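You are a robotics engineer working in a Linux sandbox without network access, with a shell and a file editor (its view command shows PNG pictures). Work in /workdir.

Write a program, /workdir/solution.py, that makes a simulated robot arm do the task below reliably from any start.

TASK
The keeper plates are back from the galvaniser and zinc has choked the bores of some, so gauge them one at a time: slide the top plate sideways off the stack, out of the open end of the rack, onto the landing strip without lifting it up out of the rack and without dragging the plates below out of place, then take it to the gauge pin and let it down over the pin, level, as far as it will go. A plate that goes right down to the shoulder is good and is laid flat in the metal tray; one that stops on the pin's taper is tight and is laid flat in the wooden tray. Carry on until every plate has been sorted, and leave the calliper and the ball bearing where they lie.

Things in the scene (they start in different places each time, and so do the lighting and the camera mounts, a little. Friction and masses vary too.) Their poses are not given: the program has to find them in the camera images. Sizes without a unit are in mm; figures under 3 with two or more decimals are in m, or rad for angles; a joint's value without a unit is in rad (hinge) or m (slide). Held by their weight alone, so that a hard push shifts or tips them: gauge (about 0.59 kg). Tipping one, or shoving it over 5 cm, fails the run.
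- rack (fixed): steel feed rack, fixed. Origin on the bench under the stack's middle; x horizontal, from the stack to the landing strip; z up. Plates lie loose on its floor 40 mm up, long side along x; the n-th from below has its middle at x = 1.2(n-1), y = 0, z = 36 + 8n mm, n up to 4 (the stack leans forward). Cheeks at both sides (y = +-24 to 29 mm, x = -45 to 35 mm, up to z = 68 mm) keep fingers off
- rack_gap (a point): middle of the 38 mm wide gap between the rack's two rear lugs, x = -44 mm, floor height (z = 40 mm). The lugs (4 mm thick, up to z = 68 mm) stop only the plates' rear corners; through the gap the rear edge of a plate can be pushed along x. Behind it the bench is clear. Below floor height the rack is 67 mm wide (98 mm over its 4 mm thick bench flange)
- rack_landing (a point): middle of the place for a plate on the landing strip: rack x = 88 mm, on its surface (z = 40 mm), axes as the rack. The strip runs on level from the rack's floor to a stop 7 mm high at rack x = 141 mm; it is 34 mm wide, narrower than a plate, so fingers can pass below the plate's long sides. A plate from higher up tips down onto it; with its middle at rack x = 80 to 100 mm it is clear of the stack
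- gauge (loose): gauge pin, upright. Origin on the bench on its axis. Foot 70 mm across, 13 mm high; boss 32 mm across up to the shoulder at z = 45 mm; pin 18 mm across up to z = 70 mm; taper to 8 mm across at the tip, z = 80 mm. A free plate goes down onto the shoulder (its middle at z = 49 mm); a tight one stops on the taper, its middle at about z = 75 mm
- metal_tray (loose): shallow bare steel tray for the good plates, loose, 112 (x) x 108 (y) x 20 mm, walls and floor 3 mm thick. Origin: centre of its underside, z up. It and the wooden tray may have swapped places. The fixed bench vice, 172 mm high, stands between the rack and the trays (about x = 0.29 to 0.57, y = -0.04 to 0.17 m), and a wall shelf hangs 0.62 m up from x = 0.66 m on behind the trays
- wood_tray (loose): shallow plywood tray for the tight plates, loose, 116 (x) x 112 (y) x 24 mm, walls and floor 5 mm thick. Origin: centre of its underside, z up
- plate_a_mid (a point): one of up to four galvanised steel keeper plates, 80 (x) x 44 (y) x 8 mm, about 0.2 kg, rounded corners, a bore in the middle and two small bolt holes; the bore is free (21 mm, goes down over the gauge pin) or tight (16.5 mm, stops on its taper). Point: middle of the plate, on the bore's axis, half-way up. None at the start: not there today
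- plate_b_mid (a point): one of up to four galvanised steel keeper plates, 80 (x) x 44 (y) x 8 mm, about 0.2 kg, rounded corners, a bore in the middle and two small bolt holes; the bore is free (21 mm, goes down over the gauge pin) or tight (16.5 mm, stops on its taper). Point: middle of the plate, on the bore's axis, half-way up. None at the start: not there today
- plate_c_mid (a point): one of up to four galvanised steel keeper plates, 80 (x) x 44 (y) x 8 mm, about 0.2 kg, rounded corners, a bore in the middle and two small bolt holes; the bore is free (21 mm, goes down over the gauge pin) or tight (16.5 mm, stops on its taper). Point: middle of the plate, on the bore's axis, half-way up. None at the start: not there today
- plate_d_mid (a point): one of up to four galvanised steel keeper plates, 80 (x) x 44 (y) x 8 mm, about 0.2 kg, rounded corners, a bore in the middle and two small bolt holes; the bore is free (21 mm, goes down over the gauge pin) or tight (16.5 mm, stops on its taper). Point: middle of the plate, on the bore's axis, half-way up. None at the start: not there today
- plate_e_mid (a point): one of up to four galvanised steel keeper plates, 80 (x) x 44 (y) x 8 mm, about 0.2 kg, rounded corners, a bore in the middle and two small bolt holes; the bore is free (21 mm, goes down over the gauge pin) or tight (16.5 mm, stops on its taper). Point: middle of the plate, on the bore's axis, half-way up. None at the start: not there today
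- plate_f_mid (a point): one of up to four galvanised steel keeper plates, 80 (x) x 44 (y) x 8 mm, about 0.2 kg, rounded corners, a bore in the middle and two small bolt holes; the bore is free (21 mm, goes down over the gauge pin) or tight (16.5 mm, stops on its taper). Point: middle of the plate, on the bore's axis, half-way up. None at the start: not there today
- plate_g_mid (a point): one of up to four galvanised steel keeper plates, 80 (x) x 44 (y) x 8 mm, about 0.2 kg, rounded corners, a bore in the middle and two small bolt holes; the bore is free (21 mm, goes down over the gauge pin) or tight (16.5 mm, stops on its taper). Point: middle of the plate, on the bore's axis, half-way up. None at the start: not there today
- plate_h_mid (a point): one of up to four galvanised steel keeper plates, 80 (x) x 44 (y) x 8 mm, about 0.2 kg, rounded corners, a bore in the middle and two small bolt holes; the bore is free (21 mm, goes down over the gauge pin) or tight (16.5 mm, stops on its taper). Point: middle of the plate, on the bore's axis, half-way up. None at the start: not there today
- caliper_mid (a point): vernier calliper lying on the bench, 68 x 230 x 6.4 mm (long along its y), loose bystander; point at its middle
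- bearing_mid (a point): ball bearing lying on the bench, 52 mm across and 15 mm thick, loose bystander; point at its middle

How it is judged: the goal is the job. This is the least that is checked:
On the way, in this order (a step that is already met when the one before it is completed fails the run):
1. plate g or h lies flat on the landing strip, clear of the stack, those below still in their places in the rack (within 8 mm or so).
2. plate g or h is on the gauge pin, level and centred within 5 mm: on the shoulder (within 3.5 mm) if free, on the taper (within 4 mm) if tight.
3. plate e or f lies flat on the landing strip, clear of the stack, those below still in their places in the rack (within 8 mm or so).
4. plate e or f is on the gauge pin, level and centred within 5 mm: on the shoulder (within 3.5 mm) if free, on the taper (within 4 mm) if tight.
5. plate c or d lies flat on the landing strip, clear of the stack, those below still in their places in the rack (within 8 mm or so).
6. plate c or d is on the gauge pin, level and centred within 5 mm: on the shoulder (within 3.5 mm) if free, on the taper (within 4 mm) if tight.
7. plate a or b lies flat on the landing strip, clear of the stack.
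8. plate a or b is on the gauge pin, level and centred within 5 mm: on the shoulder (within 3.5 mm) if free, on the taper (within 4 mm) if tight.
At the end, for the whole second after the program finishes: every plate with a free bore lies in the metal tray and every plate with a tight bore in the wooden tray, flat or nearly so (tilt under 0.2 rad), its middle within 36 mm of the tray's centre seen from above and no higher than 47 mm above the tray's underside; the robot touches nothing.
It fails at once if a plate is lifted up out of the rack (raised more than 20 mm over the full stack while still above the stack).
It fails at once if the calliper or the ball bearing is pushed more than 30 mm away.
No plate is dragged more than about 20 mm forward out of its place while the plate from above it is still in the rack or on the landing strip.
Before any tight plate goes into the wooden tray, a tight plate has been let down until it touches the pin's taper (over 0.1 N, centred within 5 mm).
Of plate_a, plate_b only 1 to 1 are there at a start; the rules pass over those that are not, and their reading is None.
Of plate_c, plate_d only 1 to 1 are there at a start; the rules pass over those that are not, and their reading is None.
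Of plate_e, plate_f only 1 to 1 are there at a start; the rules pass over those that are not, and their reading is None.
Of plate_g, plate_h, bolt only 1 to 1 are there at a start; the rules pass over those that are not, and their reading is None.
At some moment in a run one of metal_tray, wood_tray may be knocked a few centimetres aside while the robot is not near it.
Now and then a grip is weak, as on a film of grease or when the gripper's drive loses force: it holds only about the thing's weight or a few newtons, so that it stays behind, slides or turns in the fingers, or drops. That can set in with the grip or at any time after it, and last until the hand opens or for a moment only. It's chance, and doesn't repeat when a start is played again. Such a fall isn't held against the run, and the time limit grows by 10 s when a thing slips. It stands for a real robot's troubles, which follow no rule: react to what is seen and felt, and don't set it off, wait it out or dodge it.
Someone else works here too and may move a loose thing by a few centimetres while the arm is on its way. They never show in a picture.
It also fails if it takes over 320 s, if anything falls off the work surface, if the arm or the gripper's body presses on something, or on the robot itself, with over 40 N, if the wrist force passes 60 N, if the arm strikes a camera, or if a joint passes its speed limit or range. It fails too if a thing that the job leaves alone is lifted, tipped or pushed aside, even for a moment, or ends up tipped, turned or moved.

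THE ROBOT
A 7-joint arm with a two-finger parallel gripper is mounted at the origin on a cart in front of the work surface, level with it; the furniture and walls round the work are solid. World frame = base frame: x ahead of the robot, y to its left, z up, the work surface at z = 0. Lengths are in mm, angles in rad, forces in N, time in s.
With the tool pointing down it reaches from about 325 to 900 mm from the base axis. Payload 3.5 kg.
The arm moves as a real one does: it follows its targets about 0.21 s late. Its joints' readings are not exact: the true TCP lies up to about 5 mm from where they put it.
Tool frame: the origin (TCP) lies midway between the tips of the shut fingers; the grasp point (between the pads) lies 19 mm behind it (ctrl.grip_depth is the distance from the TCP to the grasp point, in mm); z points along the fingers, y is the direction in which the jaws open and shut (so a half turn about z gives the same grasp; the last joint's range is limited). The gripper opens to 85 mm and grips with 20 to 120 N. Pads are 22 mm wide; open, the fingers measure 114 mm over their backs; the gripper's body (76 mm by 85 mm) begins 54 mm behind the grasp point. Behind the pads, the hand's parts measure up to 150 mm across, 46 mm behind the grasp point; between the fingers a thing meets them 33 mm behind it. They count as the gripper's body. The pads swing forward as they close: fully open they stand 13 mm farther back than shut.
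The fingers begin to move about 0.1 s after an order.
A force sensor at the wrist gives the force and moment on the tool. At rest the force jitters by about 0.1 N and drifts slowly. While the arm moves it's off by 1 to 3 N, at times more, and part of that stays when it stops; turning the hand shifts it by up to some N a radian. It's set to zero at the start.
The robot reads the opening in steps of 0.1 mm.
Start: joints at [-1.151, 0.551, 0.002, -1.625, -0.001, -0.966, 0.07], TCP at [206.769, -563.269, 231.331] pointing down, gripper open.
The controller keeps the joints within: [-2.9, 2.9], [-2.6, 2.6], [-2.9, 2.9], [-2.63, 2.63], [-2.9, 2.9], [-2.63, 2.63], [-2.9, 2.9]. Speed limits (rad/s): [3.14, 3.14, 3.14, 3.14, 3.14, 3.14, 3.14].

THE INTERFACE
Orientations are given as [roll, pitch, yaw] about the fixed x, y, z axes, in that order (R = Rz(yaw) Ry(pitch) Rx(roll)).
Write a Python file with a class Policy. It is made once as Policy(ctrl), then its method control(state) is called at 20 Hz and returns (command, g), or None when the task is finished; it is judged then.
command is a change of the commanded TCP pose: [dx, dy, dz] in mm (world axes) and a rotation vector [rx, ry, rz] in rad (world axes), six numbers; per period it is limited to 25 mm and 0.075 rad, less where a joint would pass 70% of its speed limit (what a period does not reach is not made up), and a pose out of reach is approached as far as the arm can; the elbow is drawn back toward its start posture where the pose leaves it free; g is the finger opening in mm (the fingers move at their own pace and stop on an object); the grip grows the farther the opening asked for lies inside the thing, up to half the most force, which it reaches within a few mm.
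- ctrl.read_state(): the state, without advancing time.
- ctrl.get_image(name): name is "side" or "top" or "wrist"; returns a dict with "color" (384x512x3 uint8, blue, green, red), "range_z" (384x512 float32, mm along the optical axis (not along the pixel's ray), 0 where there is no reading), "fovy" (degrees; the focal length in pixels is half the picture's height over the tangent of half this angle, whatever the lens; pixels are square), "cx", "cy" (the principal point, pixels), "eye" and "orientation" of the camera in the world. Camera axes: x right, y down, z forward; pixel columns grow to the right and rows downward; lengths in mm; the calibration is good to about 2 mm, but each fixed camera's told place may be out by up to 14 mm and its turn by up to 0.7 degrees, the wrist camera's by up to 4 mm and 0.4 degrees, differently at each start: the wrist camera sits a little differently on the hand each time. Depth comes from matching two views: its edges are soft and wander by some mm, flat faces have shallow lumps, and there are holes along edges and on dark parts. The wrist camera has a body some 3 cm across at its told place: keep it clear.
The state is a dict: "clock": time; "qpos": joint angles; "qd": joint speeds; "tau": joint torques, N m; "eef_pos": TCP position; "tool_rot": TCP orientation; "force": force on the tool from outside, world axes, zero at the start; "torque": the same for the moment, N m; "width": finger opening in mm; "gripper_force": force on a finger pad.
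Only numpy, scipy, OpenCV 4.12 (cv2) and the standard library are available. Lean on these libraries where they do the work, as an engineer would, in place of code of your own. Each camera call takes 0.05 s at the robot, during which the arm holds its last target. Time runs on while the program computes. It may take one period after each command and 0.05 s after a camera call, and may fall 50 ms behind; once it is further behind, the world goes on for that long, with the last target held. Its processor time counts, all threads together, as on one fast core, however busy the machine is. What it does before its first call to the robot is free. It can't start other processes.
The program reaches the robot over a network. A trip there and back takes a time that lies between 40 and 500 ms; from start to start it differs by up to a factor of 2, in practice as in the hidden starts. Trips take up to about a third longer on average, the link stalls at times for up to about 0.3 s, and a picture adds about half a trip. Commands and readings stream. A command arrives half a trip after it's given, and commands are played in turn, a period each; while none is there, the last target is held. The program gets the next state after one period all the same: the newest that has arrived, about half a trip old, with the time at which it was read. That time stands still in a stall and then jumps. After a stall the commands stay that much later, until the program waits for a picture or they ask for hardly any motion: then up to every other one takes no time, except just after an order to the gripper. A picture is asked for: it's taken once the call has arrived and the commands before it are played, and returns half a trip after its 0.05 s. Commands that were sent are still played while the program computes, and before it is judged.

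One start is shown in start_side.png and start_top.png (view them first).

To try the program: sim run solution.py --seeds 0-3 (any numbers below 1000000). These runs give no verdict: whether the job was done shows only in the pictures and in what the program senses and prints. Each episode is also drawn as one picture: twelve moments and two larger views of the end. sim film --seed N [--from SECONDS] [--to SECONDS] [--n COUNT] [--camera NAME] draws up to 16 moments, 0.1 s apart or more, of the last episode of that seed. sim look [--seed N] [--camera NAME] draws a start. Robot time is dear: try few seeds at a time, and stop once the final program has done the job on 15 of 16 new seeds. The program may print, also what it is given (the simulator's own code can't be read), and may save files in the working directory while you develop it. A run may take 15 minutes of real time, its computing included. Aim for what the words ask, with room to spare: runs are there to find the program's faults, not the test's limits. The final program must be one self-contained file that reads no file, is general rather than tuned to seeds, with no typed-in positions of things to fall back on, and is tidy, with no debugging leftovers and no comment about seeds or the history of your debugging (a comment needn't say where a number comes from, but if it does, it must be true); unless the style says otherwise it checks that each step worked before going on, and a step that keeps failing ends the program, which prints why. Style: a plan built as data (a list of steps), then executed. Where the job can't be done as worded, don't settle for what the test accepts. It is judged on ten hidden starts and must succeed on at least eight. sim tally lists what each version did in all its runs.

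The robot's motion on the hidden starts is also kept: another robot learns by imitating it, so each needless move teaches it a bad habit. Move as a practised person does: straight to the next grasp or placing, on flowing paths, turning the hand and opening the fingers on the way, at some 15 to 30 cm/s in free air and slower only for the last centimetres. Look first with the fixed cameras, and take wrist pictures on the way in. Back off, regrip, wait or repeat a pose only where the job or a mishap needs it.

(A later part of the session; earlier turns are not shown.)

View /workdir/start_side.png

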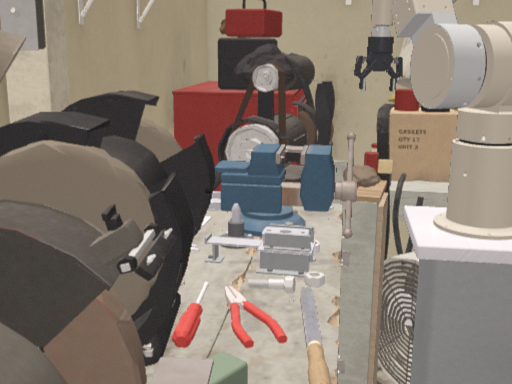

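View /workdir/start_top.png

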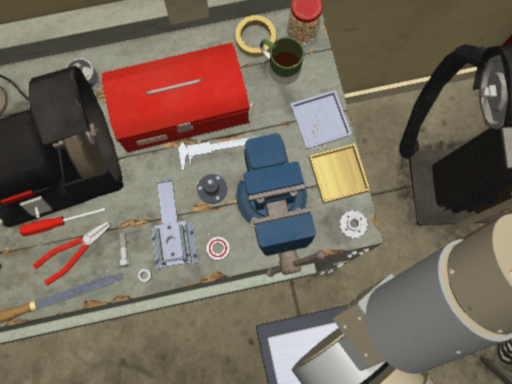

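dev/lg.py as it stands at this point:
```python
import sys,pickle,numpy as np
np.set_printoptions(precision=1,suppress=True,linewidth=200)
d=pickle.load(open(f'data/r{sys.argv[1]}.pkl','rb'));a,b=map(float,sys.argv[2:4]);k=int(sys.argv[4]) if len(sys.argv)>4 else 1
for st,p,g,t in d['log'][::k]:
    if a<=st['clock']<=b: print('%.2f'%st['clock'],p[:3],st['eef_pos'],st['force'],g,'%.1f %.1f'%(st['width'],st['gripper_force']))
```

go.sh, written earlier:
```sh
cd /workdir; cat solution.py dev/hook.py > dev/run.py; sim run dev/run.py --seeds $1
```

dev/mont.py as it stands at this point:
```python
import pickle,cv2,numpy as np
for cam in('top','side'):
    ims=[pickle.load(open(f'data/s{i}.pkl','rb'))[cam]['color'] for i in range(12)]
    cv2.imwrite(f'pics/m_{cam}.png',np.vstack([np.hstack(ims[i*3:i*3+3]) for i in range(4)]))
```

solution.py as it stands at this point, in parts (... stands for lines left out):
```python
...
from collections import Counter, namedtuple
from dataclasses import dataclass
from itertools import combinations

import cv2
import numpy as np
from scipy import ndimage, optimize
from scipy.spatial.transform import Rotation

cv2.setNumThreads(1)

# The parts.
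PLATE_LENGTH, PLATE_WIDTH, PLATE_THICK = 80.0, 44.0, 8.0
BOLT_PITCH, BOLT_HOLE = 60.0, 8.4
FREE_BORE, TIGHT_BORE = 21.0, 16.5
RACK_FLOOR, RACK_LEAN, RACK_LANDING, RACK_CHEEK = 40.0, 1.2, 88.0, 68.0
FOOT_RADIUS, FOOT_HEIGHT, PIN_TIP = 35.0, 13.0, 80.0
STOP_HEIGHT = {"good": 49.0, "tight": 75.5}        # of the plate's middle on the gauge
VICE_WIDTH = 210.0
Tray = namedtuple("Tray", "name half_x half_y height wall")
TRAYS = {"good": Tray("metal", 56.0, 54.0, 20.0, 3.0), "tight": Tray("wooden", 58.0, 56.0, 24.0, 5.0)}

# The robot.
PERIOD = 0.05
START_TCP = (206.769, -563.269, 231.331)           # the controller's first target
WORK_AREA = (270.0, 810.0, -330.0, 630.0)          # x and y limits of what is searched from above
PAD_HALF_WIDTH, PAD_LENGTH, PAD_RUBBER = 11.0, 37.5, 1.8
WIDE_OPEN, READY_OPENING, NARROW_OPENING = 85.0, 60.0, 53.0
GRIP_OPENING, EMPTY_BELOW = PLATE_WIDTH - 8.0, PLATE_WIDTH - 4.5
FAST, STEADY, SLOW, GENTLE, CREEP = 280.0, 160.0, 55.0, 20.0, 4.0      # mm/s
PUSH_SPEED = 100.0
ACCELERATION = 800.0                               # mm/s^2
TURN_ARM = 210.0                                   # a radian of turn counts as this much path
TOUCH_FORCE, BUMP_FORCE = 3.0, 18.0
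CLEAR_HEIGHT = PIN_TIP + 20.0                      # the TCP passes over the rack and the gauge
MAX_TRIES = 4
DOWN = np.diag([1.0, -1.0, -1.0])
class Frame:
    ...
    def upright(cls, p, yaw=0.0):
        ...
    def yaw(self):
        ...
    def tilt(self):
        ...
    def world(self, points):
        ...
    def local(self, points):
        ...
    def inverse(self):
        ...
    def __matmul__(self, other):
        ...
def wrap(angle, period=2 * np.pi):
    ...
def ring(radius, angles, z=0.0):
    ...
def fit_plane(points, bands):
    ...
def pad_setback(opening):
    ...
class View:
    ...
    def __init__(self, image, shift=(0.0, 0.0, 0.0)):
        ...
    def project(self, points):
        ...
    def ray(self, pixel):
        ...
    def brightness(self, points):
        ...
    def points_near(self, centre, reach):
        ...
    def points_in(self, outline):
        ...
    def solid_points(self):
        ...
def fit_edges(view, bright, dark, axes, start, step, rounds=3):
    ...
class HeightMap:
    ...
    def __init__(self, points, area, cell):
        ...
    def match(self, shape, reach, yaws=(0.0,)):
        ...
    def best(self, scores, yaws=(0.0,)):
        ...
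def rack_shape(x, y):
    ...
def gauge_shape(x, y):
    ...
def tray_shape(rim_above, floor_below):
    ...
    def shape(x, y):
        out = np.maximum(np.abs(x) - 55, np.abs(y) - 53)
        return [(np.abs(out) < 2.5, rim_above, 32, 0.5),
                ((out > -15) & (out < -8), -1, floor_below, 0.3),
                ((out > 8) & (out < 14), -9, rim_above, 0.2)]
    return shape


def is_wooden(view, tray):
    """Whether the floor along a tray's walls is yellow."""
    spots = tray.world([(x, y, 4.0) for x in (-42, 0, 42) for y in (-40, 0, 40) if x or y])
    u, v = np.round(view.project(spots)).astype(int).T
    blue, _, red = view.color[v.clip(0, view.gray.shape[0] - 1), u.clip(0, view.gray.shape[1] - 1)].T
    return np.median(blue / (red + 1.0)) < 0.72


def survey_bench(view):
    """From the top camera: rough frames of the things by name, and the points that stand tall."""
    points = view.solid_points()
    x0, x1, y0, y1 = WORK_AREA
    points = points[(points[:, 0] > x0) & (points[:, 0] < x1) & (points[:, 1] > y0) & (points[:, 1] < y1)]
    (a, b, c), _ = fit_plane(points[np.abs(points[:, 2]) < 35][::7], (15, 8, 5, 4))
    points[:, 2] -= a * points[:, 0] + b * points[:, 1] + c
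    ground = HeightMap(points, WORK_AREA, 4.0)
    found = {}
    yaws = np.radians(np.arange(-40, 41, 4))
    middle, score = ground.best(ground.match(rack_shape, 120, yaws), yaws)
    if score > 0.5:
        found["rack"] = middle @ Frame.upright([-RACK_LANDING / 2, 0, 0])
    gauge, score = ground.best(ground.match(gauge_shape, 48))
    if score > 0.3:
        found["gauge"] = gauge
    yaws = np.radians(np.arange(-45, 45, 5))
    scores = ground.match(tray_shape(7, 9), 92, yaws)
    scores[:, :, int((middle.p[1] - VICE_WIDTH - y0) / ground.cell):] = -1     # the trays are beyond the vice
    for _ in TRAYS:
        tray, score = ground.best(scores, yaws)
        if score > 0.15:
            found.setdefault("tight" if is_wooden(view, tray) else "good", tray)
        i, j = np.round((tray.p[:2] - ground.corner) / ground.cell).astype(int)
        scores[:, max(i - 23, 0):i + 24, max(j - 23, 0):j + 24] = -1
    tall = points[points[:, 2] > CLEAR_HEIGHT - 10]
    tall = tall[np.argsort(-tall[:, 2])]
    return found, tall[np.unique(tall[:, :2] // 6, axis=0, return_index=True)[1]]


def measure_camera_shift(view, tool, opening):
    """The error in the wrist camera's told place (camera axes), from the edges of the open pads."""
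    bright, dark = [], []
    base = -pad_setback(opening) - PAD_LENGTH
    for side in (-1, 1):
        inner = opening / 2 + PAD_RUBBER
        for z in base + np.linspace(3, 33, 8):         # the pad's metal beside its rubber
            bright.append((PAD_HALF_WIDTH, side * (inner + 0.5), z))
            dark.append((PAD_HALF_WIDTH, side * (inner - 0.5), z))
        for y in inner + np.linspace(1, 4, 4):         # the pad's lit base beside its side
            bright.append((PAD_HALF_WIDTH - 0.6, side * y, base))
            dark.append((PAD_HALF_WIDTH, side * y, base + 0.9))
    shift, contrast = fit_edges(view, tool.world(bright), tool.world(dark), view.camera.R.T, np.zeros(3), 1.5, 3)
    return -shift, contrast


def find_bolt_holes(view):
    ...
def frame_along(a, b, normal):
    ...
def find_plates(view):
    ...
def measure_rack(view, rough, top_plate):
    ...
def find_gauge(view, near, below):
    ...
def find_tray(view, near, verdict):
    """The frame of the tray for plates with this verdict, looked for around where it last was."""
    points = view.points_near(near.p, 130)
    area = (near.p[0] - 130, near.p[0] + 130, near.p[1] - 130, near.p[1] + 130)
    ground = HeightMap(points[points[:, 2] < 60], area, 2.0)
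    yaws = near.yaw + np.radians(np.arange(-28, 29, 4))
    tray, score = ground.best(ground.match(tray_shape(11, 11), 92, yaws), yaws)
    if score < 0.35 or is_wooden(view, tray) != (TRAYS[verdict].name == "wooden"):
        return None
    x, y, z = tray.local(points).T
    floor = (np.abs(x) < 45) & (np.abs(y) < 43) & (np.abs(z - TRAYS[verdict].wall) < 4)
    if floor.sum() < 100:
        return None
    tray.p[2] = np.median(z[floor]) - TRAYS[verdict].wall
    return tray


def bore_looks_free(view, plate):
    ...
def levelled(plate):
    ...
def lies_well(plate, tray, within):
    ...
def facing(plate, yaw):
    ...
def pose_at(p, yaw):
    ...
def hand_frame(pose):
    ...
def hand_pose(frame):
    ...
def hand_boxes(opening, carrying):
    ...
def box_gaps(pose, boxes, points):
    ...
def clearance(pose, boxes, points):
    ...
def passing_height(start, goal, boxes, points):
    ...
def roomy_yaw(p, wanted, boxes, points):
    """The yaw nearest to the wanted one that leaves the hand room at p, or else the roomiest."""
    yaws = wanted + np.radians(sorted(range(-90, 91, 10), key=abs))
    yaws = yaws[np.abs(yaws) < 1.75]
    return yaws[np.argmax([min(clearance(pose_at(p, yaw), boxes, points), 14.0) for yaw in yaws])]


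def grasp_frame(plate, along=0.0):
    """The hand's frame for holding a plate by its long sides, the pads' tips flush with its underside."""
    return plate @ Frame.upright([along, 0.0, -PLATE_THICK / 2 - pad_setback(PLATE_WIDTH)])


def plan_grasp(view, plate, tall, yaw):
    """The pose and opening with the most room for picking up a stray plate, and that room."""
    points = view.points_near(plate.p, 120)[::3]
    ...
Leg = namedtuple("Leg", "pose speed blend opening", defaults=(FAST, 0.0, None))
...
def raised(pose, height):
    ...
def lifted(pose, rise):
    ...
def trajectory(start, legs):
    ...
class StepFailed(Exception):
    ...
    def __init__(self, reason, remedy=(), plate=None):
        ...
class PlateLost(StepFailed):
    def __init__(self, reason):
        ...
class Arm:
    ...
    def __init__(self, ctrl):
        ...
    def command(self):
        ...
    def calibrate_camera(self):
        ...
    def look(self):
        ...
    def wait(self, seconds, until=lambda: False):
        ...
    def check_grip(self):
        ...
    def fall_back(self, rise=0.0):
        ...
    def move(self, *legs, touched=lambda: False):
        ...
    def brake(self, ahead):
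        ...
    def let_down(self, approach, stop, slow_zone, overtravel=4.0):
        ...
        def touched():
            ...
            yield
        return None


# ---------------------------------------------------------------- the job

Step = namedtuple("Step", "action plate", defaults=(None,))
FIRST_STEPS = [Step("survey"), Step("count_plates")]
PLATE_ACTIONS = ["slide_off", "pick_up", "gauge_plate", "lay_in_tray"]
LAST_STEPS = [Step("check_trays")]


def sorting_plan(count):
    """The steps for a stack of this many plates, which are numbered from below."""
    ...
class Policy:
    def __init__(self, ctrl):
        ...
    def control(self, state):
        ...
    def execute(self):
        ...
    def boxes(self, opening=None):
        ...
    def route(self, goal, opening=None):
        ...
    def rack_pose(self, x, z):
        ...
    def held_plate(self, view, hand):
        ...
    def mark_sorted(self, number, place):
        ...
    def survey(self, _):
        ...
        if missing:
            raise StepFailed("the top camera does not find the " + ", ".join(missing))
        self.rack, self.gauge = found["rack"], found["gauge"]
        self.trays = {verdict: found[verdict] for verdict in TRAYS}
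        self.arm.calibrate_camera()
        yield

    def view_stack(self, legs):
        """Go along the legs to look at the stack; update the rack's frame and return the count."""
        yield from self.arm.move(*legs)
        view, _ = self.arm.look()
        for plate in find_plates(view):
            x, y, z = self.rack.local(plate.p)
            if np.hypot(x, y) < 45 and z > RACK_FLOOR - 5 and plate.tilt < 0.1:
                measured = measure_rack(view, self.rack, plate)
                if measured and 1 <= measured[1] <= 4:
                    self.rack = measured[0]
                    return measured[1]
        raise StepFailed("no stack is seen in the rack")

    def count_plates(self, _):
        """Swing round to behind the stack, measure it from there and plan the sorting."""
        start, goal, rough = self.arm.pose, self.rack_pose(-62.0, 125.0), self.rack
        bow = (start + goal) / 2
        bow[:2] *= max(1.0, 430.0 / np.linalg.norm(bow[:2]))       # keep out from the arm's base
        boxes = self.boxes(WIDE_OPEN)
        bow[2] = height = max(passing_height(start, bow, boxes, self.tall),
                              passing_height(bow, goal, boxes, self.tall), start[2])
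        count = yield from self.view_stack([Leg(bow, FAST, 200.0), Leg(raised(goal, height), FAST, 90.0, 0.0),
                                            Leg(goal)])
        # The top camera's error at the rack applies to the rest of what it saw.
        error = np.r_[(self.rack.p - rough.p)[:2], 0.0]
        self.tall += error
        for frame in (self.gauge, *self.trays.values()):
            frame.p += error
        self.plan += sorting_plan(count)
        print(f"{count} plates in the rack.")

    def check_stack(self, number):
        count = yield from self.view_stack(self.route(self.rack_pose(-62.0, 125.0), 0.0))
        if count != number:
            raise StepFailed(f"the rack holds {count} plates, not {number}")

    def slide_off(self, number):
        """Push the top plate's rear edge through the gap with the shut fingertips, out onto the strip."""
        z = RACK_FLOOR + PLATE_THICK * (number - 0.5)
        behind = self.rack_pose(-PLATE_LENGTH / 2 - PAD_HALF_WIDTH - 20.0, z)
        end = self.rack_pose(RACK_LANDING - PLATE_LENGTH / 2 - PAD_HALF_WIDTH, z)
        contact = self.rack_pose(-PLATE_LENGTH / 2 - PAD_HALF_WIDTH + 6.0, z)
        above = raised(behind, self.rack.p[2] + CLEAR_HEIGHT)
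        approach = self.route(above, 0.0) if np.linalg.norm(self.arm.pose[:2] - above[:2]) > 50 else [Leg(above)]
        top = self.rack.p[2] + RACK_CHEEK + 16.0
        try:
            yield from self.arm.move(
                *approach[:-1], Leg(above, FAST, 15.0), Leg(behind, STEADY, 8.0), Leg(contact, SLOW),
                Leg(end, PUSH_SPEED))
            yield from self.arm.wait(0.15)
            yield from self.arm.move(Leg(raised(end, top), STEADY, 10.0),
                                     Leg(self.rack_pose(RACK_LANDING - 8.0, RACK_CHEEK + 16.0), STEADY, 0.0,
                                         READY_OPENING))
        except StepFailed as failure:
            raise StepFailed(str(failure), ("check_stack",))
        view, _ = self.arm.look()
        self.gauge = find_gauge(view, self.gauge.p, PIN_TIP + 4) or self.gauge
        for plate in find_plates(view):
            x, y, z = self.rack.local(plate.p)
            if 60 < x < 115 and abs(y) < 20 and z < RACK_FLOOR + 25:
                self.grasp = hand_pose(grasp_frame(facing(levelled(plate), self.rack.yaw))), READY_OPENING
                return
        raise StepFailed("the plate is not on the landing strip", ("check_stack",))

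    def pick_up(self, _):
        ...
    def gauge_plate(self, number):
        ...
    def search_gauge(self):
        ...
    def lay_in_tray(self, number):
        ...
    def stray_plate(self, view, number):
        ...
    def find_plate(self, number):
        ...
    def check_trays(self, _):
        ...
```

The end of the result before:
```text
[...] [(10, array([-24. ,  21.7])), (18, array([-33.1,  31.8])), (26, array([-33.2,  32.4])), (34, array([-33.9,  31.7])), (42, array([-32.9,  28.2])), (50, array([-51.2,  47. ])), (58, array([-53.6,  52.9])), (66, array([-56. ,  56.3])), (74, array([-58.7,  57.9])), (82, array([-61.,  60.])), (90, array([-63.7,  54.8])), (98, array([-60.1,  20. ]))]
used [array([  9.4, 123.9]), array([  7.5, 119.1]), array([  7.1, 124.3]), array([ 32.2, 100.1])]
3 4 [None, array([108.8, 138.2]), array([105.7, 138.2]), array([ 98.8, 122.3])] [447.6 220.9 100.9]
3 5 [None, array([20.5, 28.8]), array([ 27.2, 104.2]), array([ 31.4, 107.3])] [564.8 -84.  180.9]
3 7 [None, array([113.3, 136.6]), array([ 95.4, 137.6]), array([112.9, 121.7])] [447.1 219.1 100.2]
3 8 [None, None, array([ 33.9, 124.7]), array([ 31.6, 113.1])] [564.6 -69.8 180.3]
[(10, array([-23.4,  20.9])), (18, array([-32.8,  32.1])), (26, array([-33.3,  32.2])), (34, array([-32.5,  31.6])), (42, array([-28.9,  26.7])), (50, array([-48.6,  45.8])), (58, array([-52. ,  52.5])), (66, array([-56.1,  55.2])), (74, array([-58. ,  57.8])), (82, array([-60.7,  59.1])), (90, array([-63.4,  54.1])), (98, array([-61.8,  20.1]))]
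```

```bash
cd /workdir; cat > dev/sync.py <<'E'
import pickle,sys
sys.path.insert(0,'.')
from solution import *
np.set_printoptions(precision=2,suppress=True,linewidth=200)
sift=cv2.SIFT_create(contrastThreshold=.01)
def feats(v):
    k,ds=sift.detectAndCompute(v.gray.astype(np.uint8),None)
    uv=np.array([p.pt for p in k]);d=v.depth[uv[:,1].round().astype(int),uv[:,0].round().astype(int)]
    P=np.array([v.camera.p+z*v.ray(p) for p,z in zip(uv,d)]);m=(d>0)&(abs(P[:,2])<8)
    return P[m],ds[m]
for r in sys.argv[1:]:
    d=pickle.load(open(f'data/r{r}.pkl','rb'));V=[View(p,d['shift']) for p in d['pics']];F=[feats(v) if p['name']=='wrist' else None for v,p in zip(V,d['pics'])]
    for a in range(2,min(len(V)-1,9)):
      for b in range(a+1,min(len(V)-1,9)):
        if len(F[a][0])<3 or len(F[b][0])<3: continue
        ms=cv2.BFMatcher(crossCheck=True).match(F[a][1],F[b][1]);D=np.array([F[b][0][m.trainIdx]-F[a][0][m.queryIdx] for m in ms]);D=D[np.linalg.norm(D,axis=1)<4]
        if len(D)>8: print(r,a,b,len(D),np.median(D,0))
    print([ (i,round(p['t'],1)) for i,p in enumerate(d['pics'])])
E
python3 dev/sync.py 2 3; python3 dev/lg.py 3 9.3 14.5 2
```

```text
2 2 3 84 [-0.39 -1.   -0.15]
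2 2 4 23 [-1.13 -1.79 -0.42]
2 2 6 84 [-0.32 -1.33 -0.25]
2 2 7 19 [-0.85 -1.85  0.11]
2 3 4 76 [-0.68 -0.74  0.18]
2 3 6 324 [ 0.13 -0.3  -0.01]
2 3 7 69 [-0.67 -0.81 -0.11]
2 4 6 73 [0.88 0.52 0.02]
2 4 7 201 [ 0.04 -0.11  0.05]
2 4 8 11 [-2.43  0.04 -1.75]
2 5 8 14 [ 0.32 -0.67 -0.29]
2 6 7 69 [-0.81 -0.47 -0.11]
2 6 8 10 [-3.08 -0.53 -0.69]
2 7 8 14 [-2.33 -0.44 -0.75]
[(0, 0.1), (1, 0.6), (2, 5.2), (3, 8.0), (4, 10.8), (5, 15.2), (6, 23.3), (7, 26.2), (8, 30.3), (9, 30.6), (10, 30.8), (11, 31.1), (12, 31.3)]
3 2 3 72 [ 0.26  0.11 -0.77]
3 2 4 20 [ 0.29 -0.79 -0.82]
3 2 6 74 [ 0.43 -0.3  -0.51]
3 2 7 41 [ 0.05 -0.87 -0.91]
3 3 4 136 [-0.09 -0.64 -0.16]
3 3 6 309 [ 0.16 -0.29  0.1 ]
3 3 7 138 [-0.18 -1.02 -0.28]
3 4 5 9 [ 0.14 -2.02 -2.22]
3 4 6 133 [0.22 0.33 0.26]
3 4 7 178 [-0.11 -0.42 -0.08]
3 4 8 13 [ 0.14 -1.76 -1.8 ]
3 5 8 164 [-0.01  0.05  0.12]
3 6 7 131 [-0.3  -0.74 -0.44]
3 7 8 9 [ 0.37 -1.34 -1.48]
[(0, 0.1), (1, 0.6), (2, 5.0), (3, 8.0), (4, 10.3), (5, 14.8), (6, 23.4), (7, 25.9), (8, 30.4), (9, 39.1), (10, 41.6), (11, 45.8), (12, 46.0), (13, 46.2), (14, 46.5), (15, 46.7)]
9.31 [477.5 323.4  80.7] [477.3 324.1  37.5] [ 0.2 -0.2 -2.8] 36.0 41.9 61.3
9.41 [475.8 317.6  92.9] [475.8 323.1  43.5] [-0.1 -0.3 -4.4] 36.0 41.9 61.3
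9.50 [472.3 305.9  99.1] [476.9 323.5  56.9] [-0.  -1.1 -3.3] 36.0 41.9 61.3
9.61 [466.5 286.3 100. ] [478.2 323.7  76.6] [ 1.  -0.4 -0.2] 36.0 41.9 61.4
9.71 [458.8 260.2 100. ] [477.4 320.   90.1] [ 1.5  1.1 -1. ] 36.0 41.9 61.4
9.81 [451.6 235.8 100. ] [473.3 308.   96.8] [ 0.   0.3 -1.2] 36.0 41.9 61.4
9.91 [446.6 218.9 100. ] [467.2 288.8  98.6] [ 0.1  1.1 -2.3] 36.0 41.9 61.4
10.01 [443.9 209.7 100. ] [460.5 265.3  99.7] [ 0.  -0.1 -1.3] 36.0 41.9 61.4
10.11 [443.3 207.7  99.4] [453.8 242.  100.4] [ 0.8 -0.9 -1.9] 36.0 41.9 61.3
10.37 [442.9 207.2  95.5] [444.9 211.5 100.4] [-0.3 -1.  -2.2] 36.0 41.9 61.3
10.47 [442.1 206.3  85.6] [444.  209.7  99.7] [ 0.1  0.2 -2.5] 36.0 41.9 61.3
10.57 [442.1 206.3  79.7] [444.  209.1  99.3] [-0.1 -0.  -1.9] 36.0 41.9 61.3
10.67 [442.1 206.3  74.2] [444.1 208.3  95.7] [ 0.5  0.3 -1.7] 36.0 41.9 61.4
10.76 [442.1 206.3  68.7] [442.7 207.   88.5] [ 0.4  0.2 -2.6] 36.0 41.9 61.4
10.87 [442.1 206.3  63.2] [442.1 206.1  80.9] [ 0.1 -0.8 -2.7] 36.0 41.9 61.4
10.97 [442.1 206.3  57.7] [442.3 206.2  75.3] [ 0.3 -0.2 -2. ] 36.0 41.9 61.4
11.07 [442.1 206.3  52.2] [442.3 206.3  70. ] [ 0.8 -0.  -2. ] 36.0 41.9 61.4
11.17 [442.1 206.3  47.5] [442.3 206.4  64.6] [ 0.3 -0.2 -2.5] 36.0 41.9 61.4
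11.27 [442.1 206.3  45.5] [442.3 206.5  59.1] [-0.   0.1 -2.5] 36.0 41.9 61.4
11.37 [442.1 206.3  44.2] [442.2 206.5  53.7] [ 0.1 -0.2 -3. ] 36.0 41.9 61.3
11.47 [442.1 206.3  43.7] [441.9 206.3  49.1] [-0.2 -0.3 -2.1] 36.0 41.9 61.3
11.57 [442.1 206.3  43.7] [442.  206.3  46.5] [ 0.4 -0.3 -2.6] 36.0 41.9 61.3
11.67 [442.1 206.3  43.5] [441.9 206.2  44.9] [ 0.2 -0.1 -2. ] 36.0 41.9 61.3
11.77 [442.1 206.3  43.1] [441.6 206.1  44.2] [-0.4 -0.3 -2.3] 36.0 41.9 61.3
11.87 [442.1 206.3  42.7] [441.7 206.1  44. ] [-0.3 -0.7 -2.1] 36.0 41.9 61.3
11.97 [442.1 206.3  42.5] [442.1 206.3  43.8] [-0.2 -0.4 -2.1] 36.0 41.9 61.3
12.07 [442.1 206.3  42.1] [442.1 206.3  43.3] [-0.  -0.4 -2.4] 36.0 41.9 61.3
12.17 [442.1 206.3  41.7] [442.1 206.3  42.9] [ 0.1 -0.5 -2.3] 36.0 41.9 61.3
12.27 [442.2 206.3  42.5] [442.2 206.3  42.8] [-0.8 -0.1  3.4] 36.0 41.9 61.9
12.37 [442.2 206.3  46.3] [442.2 206.3  42.7] [-1.9 -0.1  8.6] 36.0 41.9 62.4
12.47 [442.2 206.3  57.9] [442.2 206.3  42.7] [-2.7  0.1 11.6] 36.0 41.9 62.8
12.56 [442.2 206.3  77.1] [442.5 206.3  42.8] [-0.7 -0.5  1.6] 36.0 41.9 61.9
12.67 [442.2 206.3 103.2] [441.1 205.8  45.7] [-0.1 -1.4 -3.8] 36.0 41.9 61.3
12.77 [442.2 206.3 130.7] [441.1 205.7  56.2] [ 0.3 -0.1 -3. ] 36.0 41.9 61.3
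12.87 [442.7 204.9 157.9] [441.5 206.3  74.2] [ 1.1  0.  -3.4] 36.0 41.8 62.9
12.97 [445.6 198.2 179.8] [441.9 206.4  97.8] [-0.6 -1.4 -3.5] 36.0 41.8 62.9
13.07 [450.4 186.7 194.9] [442.4 206.7 124.2] [ 0.2 -0.7 -2.6] 36.0 41.8 62.9
13.17 [457.6 169.7 204.8] [443.5 205.3 150.6] [-0.6  1.  -3.5] 36.0 41.8 62.9
13.27 [467.6 146.  208.9] [445.8 200.4 173.3] [-1.2  0.9 -3. ] 36.0 41.8 62.9
13.36 [478.3 120.7 209. ] [449.6 191.  189. ] [-0.2  1.2 -2.1] 36.0 41.8 62.9
13.46 [488.9  95.5 209. ] [455.9 175.7 200.8] [-0.2  1.3 -1.1] 36.0 41.8 62.9
13.57 [499.6  70.2 209. ] [465.6 152.8 207.5] [-1.3 -0.1 -0. ] 36.0 41.8 62.9
13.67 [510.2  45.  209. ] [475.3 128.8 209.6] [-0.8 -0.8 -3. ] 36.0 41.8 62.9
13.77 [520.8  19.7 209. ] [485.8 103.6 210.6] [ 0.1 -0.5 -2.3] 36.0 41.8 62.9
13.87 [531.5  -5.5 209. ] [496.3  77.8 210.9] [-0.9 -1.1 -1.6] 36.0 41.8 62.9
13.97 [542.1 -30.8 209. ] [506.8  52.8 210.8] [ 0.6 -0.5 -1.8] 36.0 41.8 62.9
14.07 [552.1 -54.5 209. ] [517.4  27.6 210.8] [-0.5 -0.5 -3.4] 36.0 41.8 62.9
14.17 [559.3 -71.5 207.8] [528.    2.5 210.8] [-1.4  0.2 -1.6] 36.0 41.8 62.9
14.27 [563.5 -81.4 201.4] [538.6 -22.6 210.6] [ 0.4 -0.3 -3.1] 36.0 41.8 62.9
14.37 [565.5 -86.2 188.8] [548.2 -46.1 210.3] [ 0.7 -1.4 -2.6] 36.0 41.8 62.9
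14.47 [565.7 -86.6 173.6] [555.8 -64.5 208.6] [ 0.8 -1.4 -1.9] 36.0 41.8 63.0
```

```bash
cd /workdir; python3 - <<'E'
s=open('solution.py').read()
def R(a,b):
    global s
    assert s.count(a)==1,a
    s=s.replace(a,b)
def RB(a,b,new):
    global s
    i=s.index(a);j=s.index(b,i);s=s[:i]+new+s[j:]
R('"tight": 75.5}  ','"tight": 75.0}  ')
R("from scipy.spatial.transform","from scipy.spatial import cKDTree\nfrom scipy.spatial.transform")
R('''def is_wooden(view, tray):
    """Whether the floor along a tray's walls is yellow."""''','''def yellowness(view, tray):
    """How much blue is lacking from the floor along a tray's walls."""''')
R("return np.median(blue / (red + 1.0)) < 0.72",'''return 1 - np.median(blue / (red + 1.0))


def tall_points(points):
    """The highest point of every 6 mm square that stands taller than the rack and the gauge."""
    tall = points[points[:, 2] > PIN_TIP + 10]
    tall = tall[np.argsort(-tall[:, 2])]
    return tall[np.unique(tall[:, :2] // 6 @ (4096, 1), return_index=True)[1]]''')
RB("    for _ in TRAYS:\n","def measure_camera_shift",'''    trays = []
    for _ in TRAYS:
        tray, score = ground.best(scores, yaws)
        if score > 0.15:
            trays.append(tray)
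        i, j = np.round((tray.p[:2] - ground.corner) / ground.cell).astype(int)
        scores[:, max(i - 23, 0):i + 24, max(j - 23, 0):j + 24] = -1
    trays.sort(key=lambda tray: yellowness(view, tray))
    if len(trays) == 2 and yellowness(view, trays[1]) > yellowness(view, trays[0]) + 0.08:
        found["good"], found["tight"] = trays
    return found, tall_points(points)


''')
R('''    if score < 0.35 or is_wooden(view, tray) != (TRAYS[verdict].name == "wooden"):''','''    if score < 0.35 or np.linalg.norm((tray.p - near.p)[:2]) > 85:''')
R('''[Step("survey"), Step("count_plates")]''','''[Step("survey"), Step("map_vice"), Step("count_plates")]''')
RB("    def count_plates(self","        self.plan += sorting_plan",'''    def map_vice(self, _):
        """On the way to the rack, measure the vice from above: the hand must work close beside it."""
        start = self.arm.pose
        goal = pose_at((2 * self.rack.p + sum(tray.p for tray in self.trays.values())) / 4, 0.0)
        goal[2] = max(start[2], passing_height(start, goal, self.boxes(WIDE_OPEN), self.tall))
        yield from self.arm.move(Leg(goal))
        view, hand = self.arm.look()
        points = view.solid_points()
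        near = tall_points(points[(points[:, 2] < hand.p[2] - 12) & (np.abs(points - hand.p)[:, :2].max(1) < 250)])
        if len(near) < 100:
            raise StepFailed("the vice is not seen")
        unseen = cKDTree(near[:, :2]).query(self.tall[:, :2])[0] > 25
        self.tall = np.vstack([near, self.tall[unseen]])
        self.gauge = find_gauge(view, self.gauge.p, PIN_TIP + 4) or self.gauge

    def count_plates(self, _):
        """Measure the stack from behind it and plan the sorting."""
        count = yield from self.view_stack()
''')
R('''    def view_stack(self, legs):
        """Go along the legs to look at the stack; update the rack's frame and return the count."""
        yield from self.arm.move(*legs)
''','''    def view_stack(self):
        """Look at the stack from behind it; update the rack's frame and return the number of plates."""
        yield from self.arm.move(*self.route(self.rack_pose(-62.0, 125.0), 0.0))
''')
R("self.view_stack(self.route(self.rack_pose(-62.0, 125.0), 0.0))","self.view_stack()")
R('''def grasp_frame(plate, along=0.0):
    """The hand's frame for holding a plate by its long sides, the pads' tips flush with its underside."""
    return plate @ Frame.upright([along, 0.0, -PLATE_THICK / 2 - pad_setback(PLATE_WIDTH)])''','''def grasp_frame(plate, along=0.0, below=0.0):
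    """The hand's frame for holding a plate by its long sides, the pads' tips about at its underside."""
    return plate @ Frame.upright([along, 0.0, -PLATE_THICK / 2 - pad_setback(PLATE_WIDTH) - below])''')
R('''                self.grasp = hand_pose(grasp_frame(facing(levelled(plate), self.rack.yaw))), READY_OPENING
''','''                plate = facing(levelled(plate), self.rack.yaw)
                self.grasp = hand_pose(grasp_frame(plate, below=1.0)), READY_OPENING
''')
R("tall), 14.0) for yaw" if 0 else "points), 14.0) for yaw","points), 12.0) for yaw")
open('solution.py','w').write(s)
E
python3 - <<'E'
import pickle
from solution import *
for i in range(12):
    d=pickle.load(open(f'data/s{i}.pkl','rb'));v=View(d['top'])
    f,tall=survey_bench(v);print([round(yellowness(v,f[k]),2) for k in TRAYS],end=' ')
E
bash dev/go.sh 0-3
```

```text
[np.float64(0.03), np.float64(0.43)] [np.float64(-0.06), np.float64(0.43)] [np.float64(-0.01), np.float64(0.35)] [np.float64(0.02), np.float64(0.44)] [np.float64(-0.08), np.float64(0.4)] [np.float64(-0.1), np.float64(0.39)] [np.float64(-0.04), np.float64(0.39)] [np.float64(-0.02), np.float64(0.4)] [np.float64(-0.14), np.float64(0.34)] [np.float64(-0.11), np.float64(0.39)] [np.float64(-0.09), np.float64(0.37)] [np.float64(-0.0), np.float64(0.43)] seed 0: ran (66.59 s, 0.82 s of it while the program computed)
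  peaks (forces smoothed over 0.04 s; joint_speed as a share of its limit): {'wrist_N': 13.59, 'joint_speed': 0.23}; upsets: ['metal_tray knocked at 49.8 s']
  printed:
      gauge [520.87 217.13  -2.36]
    4 plates in the rack.
      gauge [521.44 218.72  -2.24]
      8.4 pick at rack [82.94 -1.93 36.92] [0.01 0.   0.  ]
    9.8 s, gauge_plate (plate 4): the hand bumped into something.
      hold [-0.03  0.1   6.07] 0.001 0.002 F 63.2 42.012 yaw -0.13
      gauge [520.89 217.88  -2.24]
      let_down -0.18 [-2.19 -0.05  5.11]
    Plate 4 stops 48.8 mm up: good.
      hold [-0.03  0.15  6.05] 0.001 0.002 F 63.2 42.012 yaw -0.09
      tray good (array([616.  , -92.  ,  -2.96]), np.float64(-0.16), array([-6.  ,  2.  , -2.96]))
      let_down 0.7 [-2.2   0.35  3.12]
      gauge [521.47 218.46  -2.2 ]
      23.6 pick at rack [82.82 -0.81 36.94] [-0.  0.  0.]
    25.2 s, gauge_plate (plate 3): the hand bumped into something.
      hold [-0.08  0.09  6.26] 0.001 0.002 F 61.6 42.12 yaw -0.13
      gauge [520.77 217.9   -2.24]
      let_down -0.98 [-2.64 -0.52  8.08]
    Plate 3 stops 74.0 mm up: tight.
      hold [-0.06  0.16  6.32] 0.001 0.001 F 61.6 42.12 yaw -0.09
      tray tight (array([468.  , -74.  ,  -2.33]), np.float64(-0.09), array([-6.  ,  0.  , -2.33]))
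      let_down 1.07 [-0.94  0.33  4.12]
      gauge [521.49 218.36  -2.15]
      38.9 pick at rack [82.06 -0.65 36.99] [0. 0. 0.]
      hold [-0.41  0.09  5.89] 0.001 0.002 F 61.6 42.012 yaw -0.13
      gauge [520.91 217.8   -2.33]
      let_down -0.04 [-1.97  0.02  4.94]
    Plate 2 stops 49.0 mm up: good.
      hold [-0.42  0.16  5.86] 0.001 0.003 F 61.6 42.012 yaw -0.16
      tray good (array([616.  , -92.  ,  -2.58]), np.float64(-0.16), array([0.  , 0.  , 0.38]))
      let_down 0.47 [-1.63  0.55  3.56]
      gauge [521.63 218.52  -2.21]
      54.3 pick at rack [86.97 -1.24 36.97] [0. 0. 0.]
    55.8 s, gauge_plate (plate 1): the hand bumped into something.
      hold [-0.26  0.1   5.93] 0.001 0.002 F 62.3 42.012 yaw -0.13
      gauge [521.08 217.66  -2.19]
      let_down -0.55 [-2.52  0.85  2.39]
    Plate 1 stops 74.5 mm up: tight.
      hold [-0.24  0.15  6.  ] 0.001 0.001 F 62.3 42.012 yaw -0.09
      tray tight (array([468.  , -74.  ,  -2.08]), np.float64(-0.09), array([0.  , 0.  , 0.25]))
      let_down 0.59 [-0.71 -0.16  5.46]
      tray good (array([602.  , -90.  ,  -2.66]), np.float64(-0.16), array([-14.  ,   2.  ,  -0.08]))
      in tray [ 0.95 -0.75 14.6 ] 0.004
      tray tight (array([466.  , -74.  ,  -2.19]), np.float64(-0.09), array([-2.  ,  0.  , -0.11]))
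      in tray [ 2.22 -0.41 16.79] 0.006
    Sorted: 2 good, 2 tight.
    saved r5
seed 1: ran (66.7 s, 0.81 s of it while the program computed)
  peaks (forces smoothed over 0.04 s; joint_speed as a share of its limit): {'wrist_N': 12.86, 'joint_speed': 0.33}; upsets: ['wood_tray knocked at 41.4 s']
  printed:
      gauge [467.71 206.7   -0.51]
    4 plates in the rack.
      gauge [468.56 206.56  -0.79]
      8.3 pick at rack [85.99 -1.66 36.65] [0. 0. 0.]
      hold [-0.28 -0.07  5.61] 0.001 0.006 F 62.3 41.903999999999996 yaw 0.79
      gauge [467.4  206.84  -1.09]
      let_down -0.73 [0.88 2.64 1.86]
    Plate 4 stops 74.3 mm up: tight.
      hold [-0.27 -0.07  5.55] 0.001 0.006 F 62.3 41.903999999999996 yaw 0.0
      tray tight (array([602.  , -78.  ,  -1.19]), np.float64(0.0), array([  4.  , -20.  ,  -1.19]))
      let_down -0.74 [-0.76  1.79  2.92]
      gauge [467.81 205.57  -0.55]
      23.1 pick at rack [84.1  -0.64 36.72] [-0.  0.  0.]
      hold [-0.32 -0.06  5.61] 0.001 0.004 F 61.9 41.903999999999996 yaw 0.78
      gauge [466.51 206.14  -1.07]
      let_down -0.46 [-0.92  1.53  3.78]
    Plate 3 stops 48.5 mm up: good.
      hold [-0.29 -0.05  5.65] 0.002 0.005 F 61.9 41.903999999999996 yaw 0.0
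      tray good (array([468.  , -90.  ,  -0.57]), np.float64(0.0), array([  6.  , -20.  ,  -0.57]))
      let_down -0.63 [-0.65  2.05  7.23]
      gauge [467.79 205.44  -0.51]
      38.4 pick at rack [82.27 -1.09 36.72] [0.01 0.   0.  ]
    39.6 s, gauge_plate (plate 2): the hand bumped into something.
      hold [-0.44 -0.04  5.54] 0.0 0.004 F 62.2 41.903999999999996 yaw 0.79
      gauge [466.34 206.17  -1.11]
      let_down -0.4 [-1.65  1.3   5.34]
    Plate 2 stops 48.6 mm up: good.
      hold [-0.43 -0.05  5.55] 0.001 0.006 F 62.2 41.903999999999996 yaw 0.0
      tray good (array([468.  , -90.  ,  -0.56]), np.float64(0.0), array([0.  , 0.  , 0.01]))
      let_down -0.51 [0.14 1.57 6.16]
      gauge [467.62 205.32  -0.51]
      53.8 pick at rack [87.39 -1.66 36.75] [0.01 0.   0.  ]
    55.1 s, gauge_plate (plate 1): the hand bumped into something.
      hold [-0.36 -0.06  5.54] 0.001 0.004 F 62.5 41.903999999999996 yaw 0.8
      gauge [466.32 206.04  -1.14]
      let_down -0.41 [-1.55  1.3   6.36]
    Plate 1 stops 48.6 mm up: good.
      hold [-0.33 -0.05  5.56] 0.001 0.005 F 62.5 41.903999999999996 yaw -0.0
      tray good (array([468.  , -90.  ,  -0.57]), np.float64(0.0), array([ 0.  ,  0.  , -0.01]))
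      let_down -0.6 [0.02 1.98 7.  ]
      tray good (array([468.  , -90.  ,  -0.46]), np.float64(0.0), array([0. , 0. , 0.1]))
      in tray [-0.48 -4.01 22.85] 0.009
      tray tight (array([588.  , -58.  ,  -1.27]), np.float64(0.0), array([-14.  ,  20.  ,  -0.08]))
      in tray [ 1.05 -2.6   8.78] 0.011
    Sorted: 3 good, 1 tight.
    saved r6
seed 2: ran (70.88 s, 0.85 s of it while the program computed)
  peaks (forces smoothed over 0.04 s; joint_speed as a share of its limit): {'wrist_N': 16.93, 'joint_speed': 0.33}; upsets: ['gauge was moved 19 mm at 7.2 s', 'wood_tray knocked at 55.1 s']
  printed:
      gauge [500.29 213.01  -0.93]
    4 plates in the rack.
      gauge [517.16 203.44   0.69]
      8.5 pick at rack [83.84 -0.51 36.62] [0.01 0.   0.  ]
      hold [-0.51  0.41  5.95] -0.0 0.01 F 61.5 41.796 yaw 0.24
      gauge [516.58 204.46  -0.24]
      let_down -0.34 [-1.5   0.05  3.66]
    Plate 4 stops 48.7 mm up: good.
      hold [-0.49  0.42  5.94] 0.0 0.01 F 61.5 41.796 yaw -0.09
      tray good (array([606.  , -80.  ,  -0.76]), np.float64(-0.09), array([-12.  ,  -6.  ,  -0.76]))
      let_down 0.0 [-0.49  0.67  2.71]
      gauge [517.3  203.18   0.75]
      24.0 pick at rack [83.4  -0.35 36.7 ] [0.01 0.   0.  ]
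    25.7 s, gauge_plate (plate 3): the hand bumped into something.
      hold [-0.78  0.42  5.98] -0.001 0.008 F 61.0 41.796 yaw 0.24
      gauge [516.43 204.33  -0.25]
      let_down -0.53 [0.06 1.96 1.63]
    Plate 3 stops 74.5 mm up: tight.
      hold [-0.77  0.46  6.02] 0.0 0.009 F 61.1 41.796 yaw 0.0
      tray tight (array([462.  , -80.  ,  -0.12]), np.float64(0.0), array([-12.  ,  -6.  ,  -0.12]))
      let_down 0.13 [-0.71  0.78  8.06]
      gauge [517.28 202.21   0.87]
      39.4 pick at rack [82.93 -0.37 36.7 ] [0. 0. 0.]
    40.8 s, gauge_plate (plate 2): the hand bumped into something.
    41.6 s, gauge_plate (plate 2): the plate has left the fingers.
    42.0 s, find_plate (plate 2): the plate lies where the hand has no room.
      42.6 pick at rack [101.59   0.67  37.35] [0. 0. 0.]
      hold [-20.68   0.32   4.44] 0.002 0.013 F 60.9 41.58 yaw 0.4
      gauge [516.12 203.49  -0.22]
      let_down -0.91 [-0.26  2.04  2.6 ]
    Plate 2 stops 74.1 mm up: tight.
      hold [-20.65   0.36   4.47] 0.003 0.011 F 60.9 41.58 yaw 0.0
      tray tight (array([462.  , -80.  ,  -0.07]), np.float64(0.0), array([0.  , 0.  , 0.06]))
      let_down -0.1 [0.01 1.09 3.56]
      gauge [517.11 201.06   0.79]
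      58.0 pick at rack [88.14 -0.24 36.71] [0.01 0.   0.  ]
    59.5 s, gauge_plate (plate 1): the hand bumped into something.
      hold [-1.02  0.43  5.69] -0.001 0.011 F 61.0 41.796 yaw 0.59
      gauge [515.81 202.77  -0.36]
      let_down -0.59 [-0.59  2.15  2.37]
    Plate 1 stops 74.4 mm up: tight.
      hold [-0.99  0.46  5.72] -0.0 0.012 F 61.0 41.796 yaw -0.0
      tray tight (array([458.  , -74.  ,  -0.16]), np.float64(0.0), array([-4. ,  6. , -0.1]))
      let_down 0.14 [-0.35  1.15  4.22]
      tray good (array([606.  , -82.  ,  -0.68]), np.float64(-0.09), array([ 0.  , -2.  ,  0.09]))
      in tray [ 0.88 -0.46  6.84] 0.016
      tray tight (array([458.  , -74.  ,  -0.27]), np.float64(0.0), array([ 0. ,  0. , -0.1]))
      in tray [-0.32 -5.69 25.16] 0.02
    Sorted: 1 good, 3 tight.
    saved r7
seed 3: ran (65.81 s, 0.85 s of it while the program computed)
  peaks (forces smoothed over 0.04 s; joint_speed as a share of its limit): {'wrist_N': 15.19, 'joint_speed': 0.24}; upsets: ['gauge was moved 25 mm at 3.5 s', 'wood_tray knocked at 34.5 s']
  printed:
      gauge [433.44 226.39  -1.18]
    4 plates in the rack.
      gauge [434.46 229.54  -1.54]
      8.3 pick at rack [83.05 -1.05 36.73] [0.01 0.   0.  ]
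      hold [ 0.21 -0.11  6.  ] 0.001 0.005 F 62.8 42.012 yaw 0.01
      gauge [433.47 228.87  -1.52]
      let_down -0.28 [-0.99 -0.09  0.26]
    Plate 4 stops 48.7 mm up: good.
      hold [ 0.21 -0.05  5.95] 0.001 0.004 F 62.8 42.012 yaw 0.0
      tray good (array([604.  , -82.  ,  -2.23]), np.float64(0.0), array([-6.  ,  8.  , -2.23]))
      let_down -0.05 [-0.83  0.98  2.82]
      gauge [434.64 229.61  -1.21]
      23.7 pick at rack [82.84 -0.82 36.77] [-0.  0.  0.]
      hold [-0.25 -0.07  5.85] 0.001 0.003 F 61.8 42.012 yaw 0.0
      gauge [433.1  228.79  -1.43]
      let_down -0.8 [-1.33 -1.38  2.85]
    Plate 3 stops 74.2 mm up: tight.
      hold [-0.24 -0.03  5.86] 0.001 0.005 F 61.8 42.012 yaw 0.09
      tray tight (array([472.  , -88.  ,  -1.71]), np.float64(0.09), array([-2.  , 10.  , -1.71]))
      let_down 0.04 [-0.77  0.44  6.54]
      gauge [434.69 229.53  -1.29]
      38.2 pick at rack [82.66 -0.79 36.8 ] [0. 0. 0.]
    39.6 s, gauge_plate (plate 2): the hand bumped into something.
      hold [-0.38 -0.05  5.69] 0.0 0.004 F 62.3 42.012 yaw 0.0
      gauge [433.43 228.86  -1.43]
      let_down -0.74 [-1.9  -0.84  2.78]
    Plate 2 stops 74.3 mm up: tight.
      hold [-0.35 -0.02  5.73] 0.0 0.004 F 62.3 42.012 yaw 0.09
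      tray tight (array([464.  , -64.  ,  -1.51]), np.float64(0.09), array([-8. , 24. ,  0.2]))
      let_down 0.06 [-0.41  0.57  8.32]
      gauge [434.61 229.46  -1.2 ]
      52.7 pick at rack [86.99 -0.34 36.79] [0. 0. 0.]
      hold [-0.4  -0.09  5.64] 0.001 0.005 F 62.4 42.012 yaw 0.0
      gauge [433.62 228.78  -1.46]
      let_down -0.32 [-1.    0.06  4.17]
    Plate 1 stops 48.7 mm up: good.
      hold [-0.4  -0.02  5.6 ] 0.001 0.002 F 62.4 42.012 yaw 0.0
      tray good (array([604.  , -82.  ,  -2.04]), np.float64(0.0), array([0.  , 0.  , 0.19]))
      let_down -0.17 [-0.87  0.54  2.95]
      tray good (array([604.  , -82.  ,  -2.06]), np.float64(0.0), array([ 0.  ,  0.  , -0.02]))
      in tray [-0.04 -2.2  14.76] 0.011
      tray tight (array([464.  , -64.  ,  -1.36]), np.float64(0.09), array([0.  , 0.  , 0.15]))
      in tray [-0.32 -2.22 16.8 ] 0.013
    Sorted: 2 good, 2 tight.
    saved r4
seed 0 drawn, picture: /workdir/pics/film_24_0.png
seed 1 drawn, picture: /workdir/pics/film_24_1.png
seed 2 drawn, picture: /workdir/pics/film_24_2.png
seed 3 drawn, picture: /workdir/pics/film_24_3.png
4 run
```

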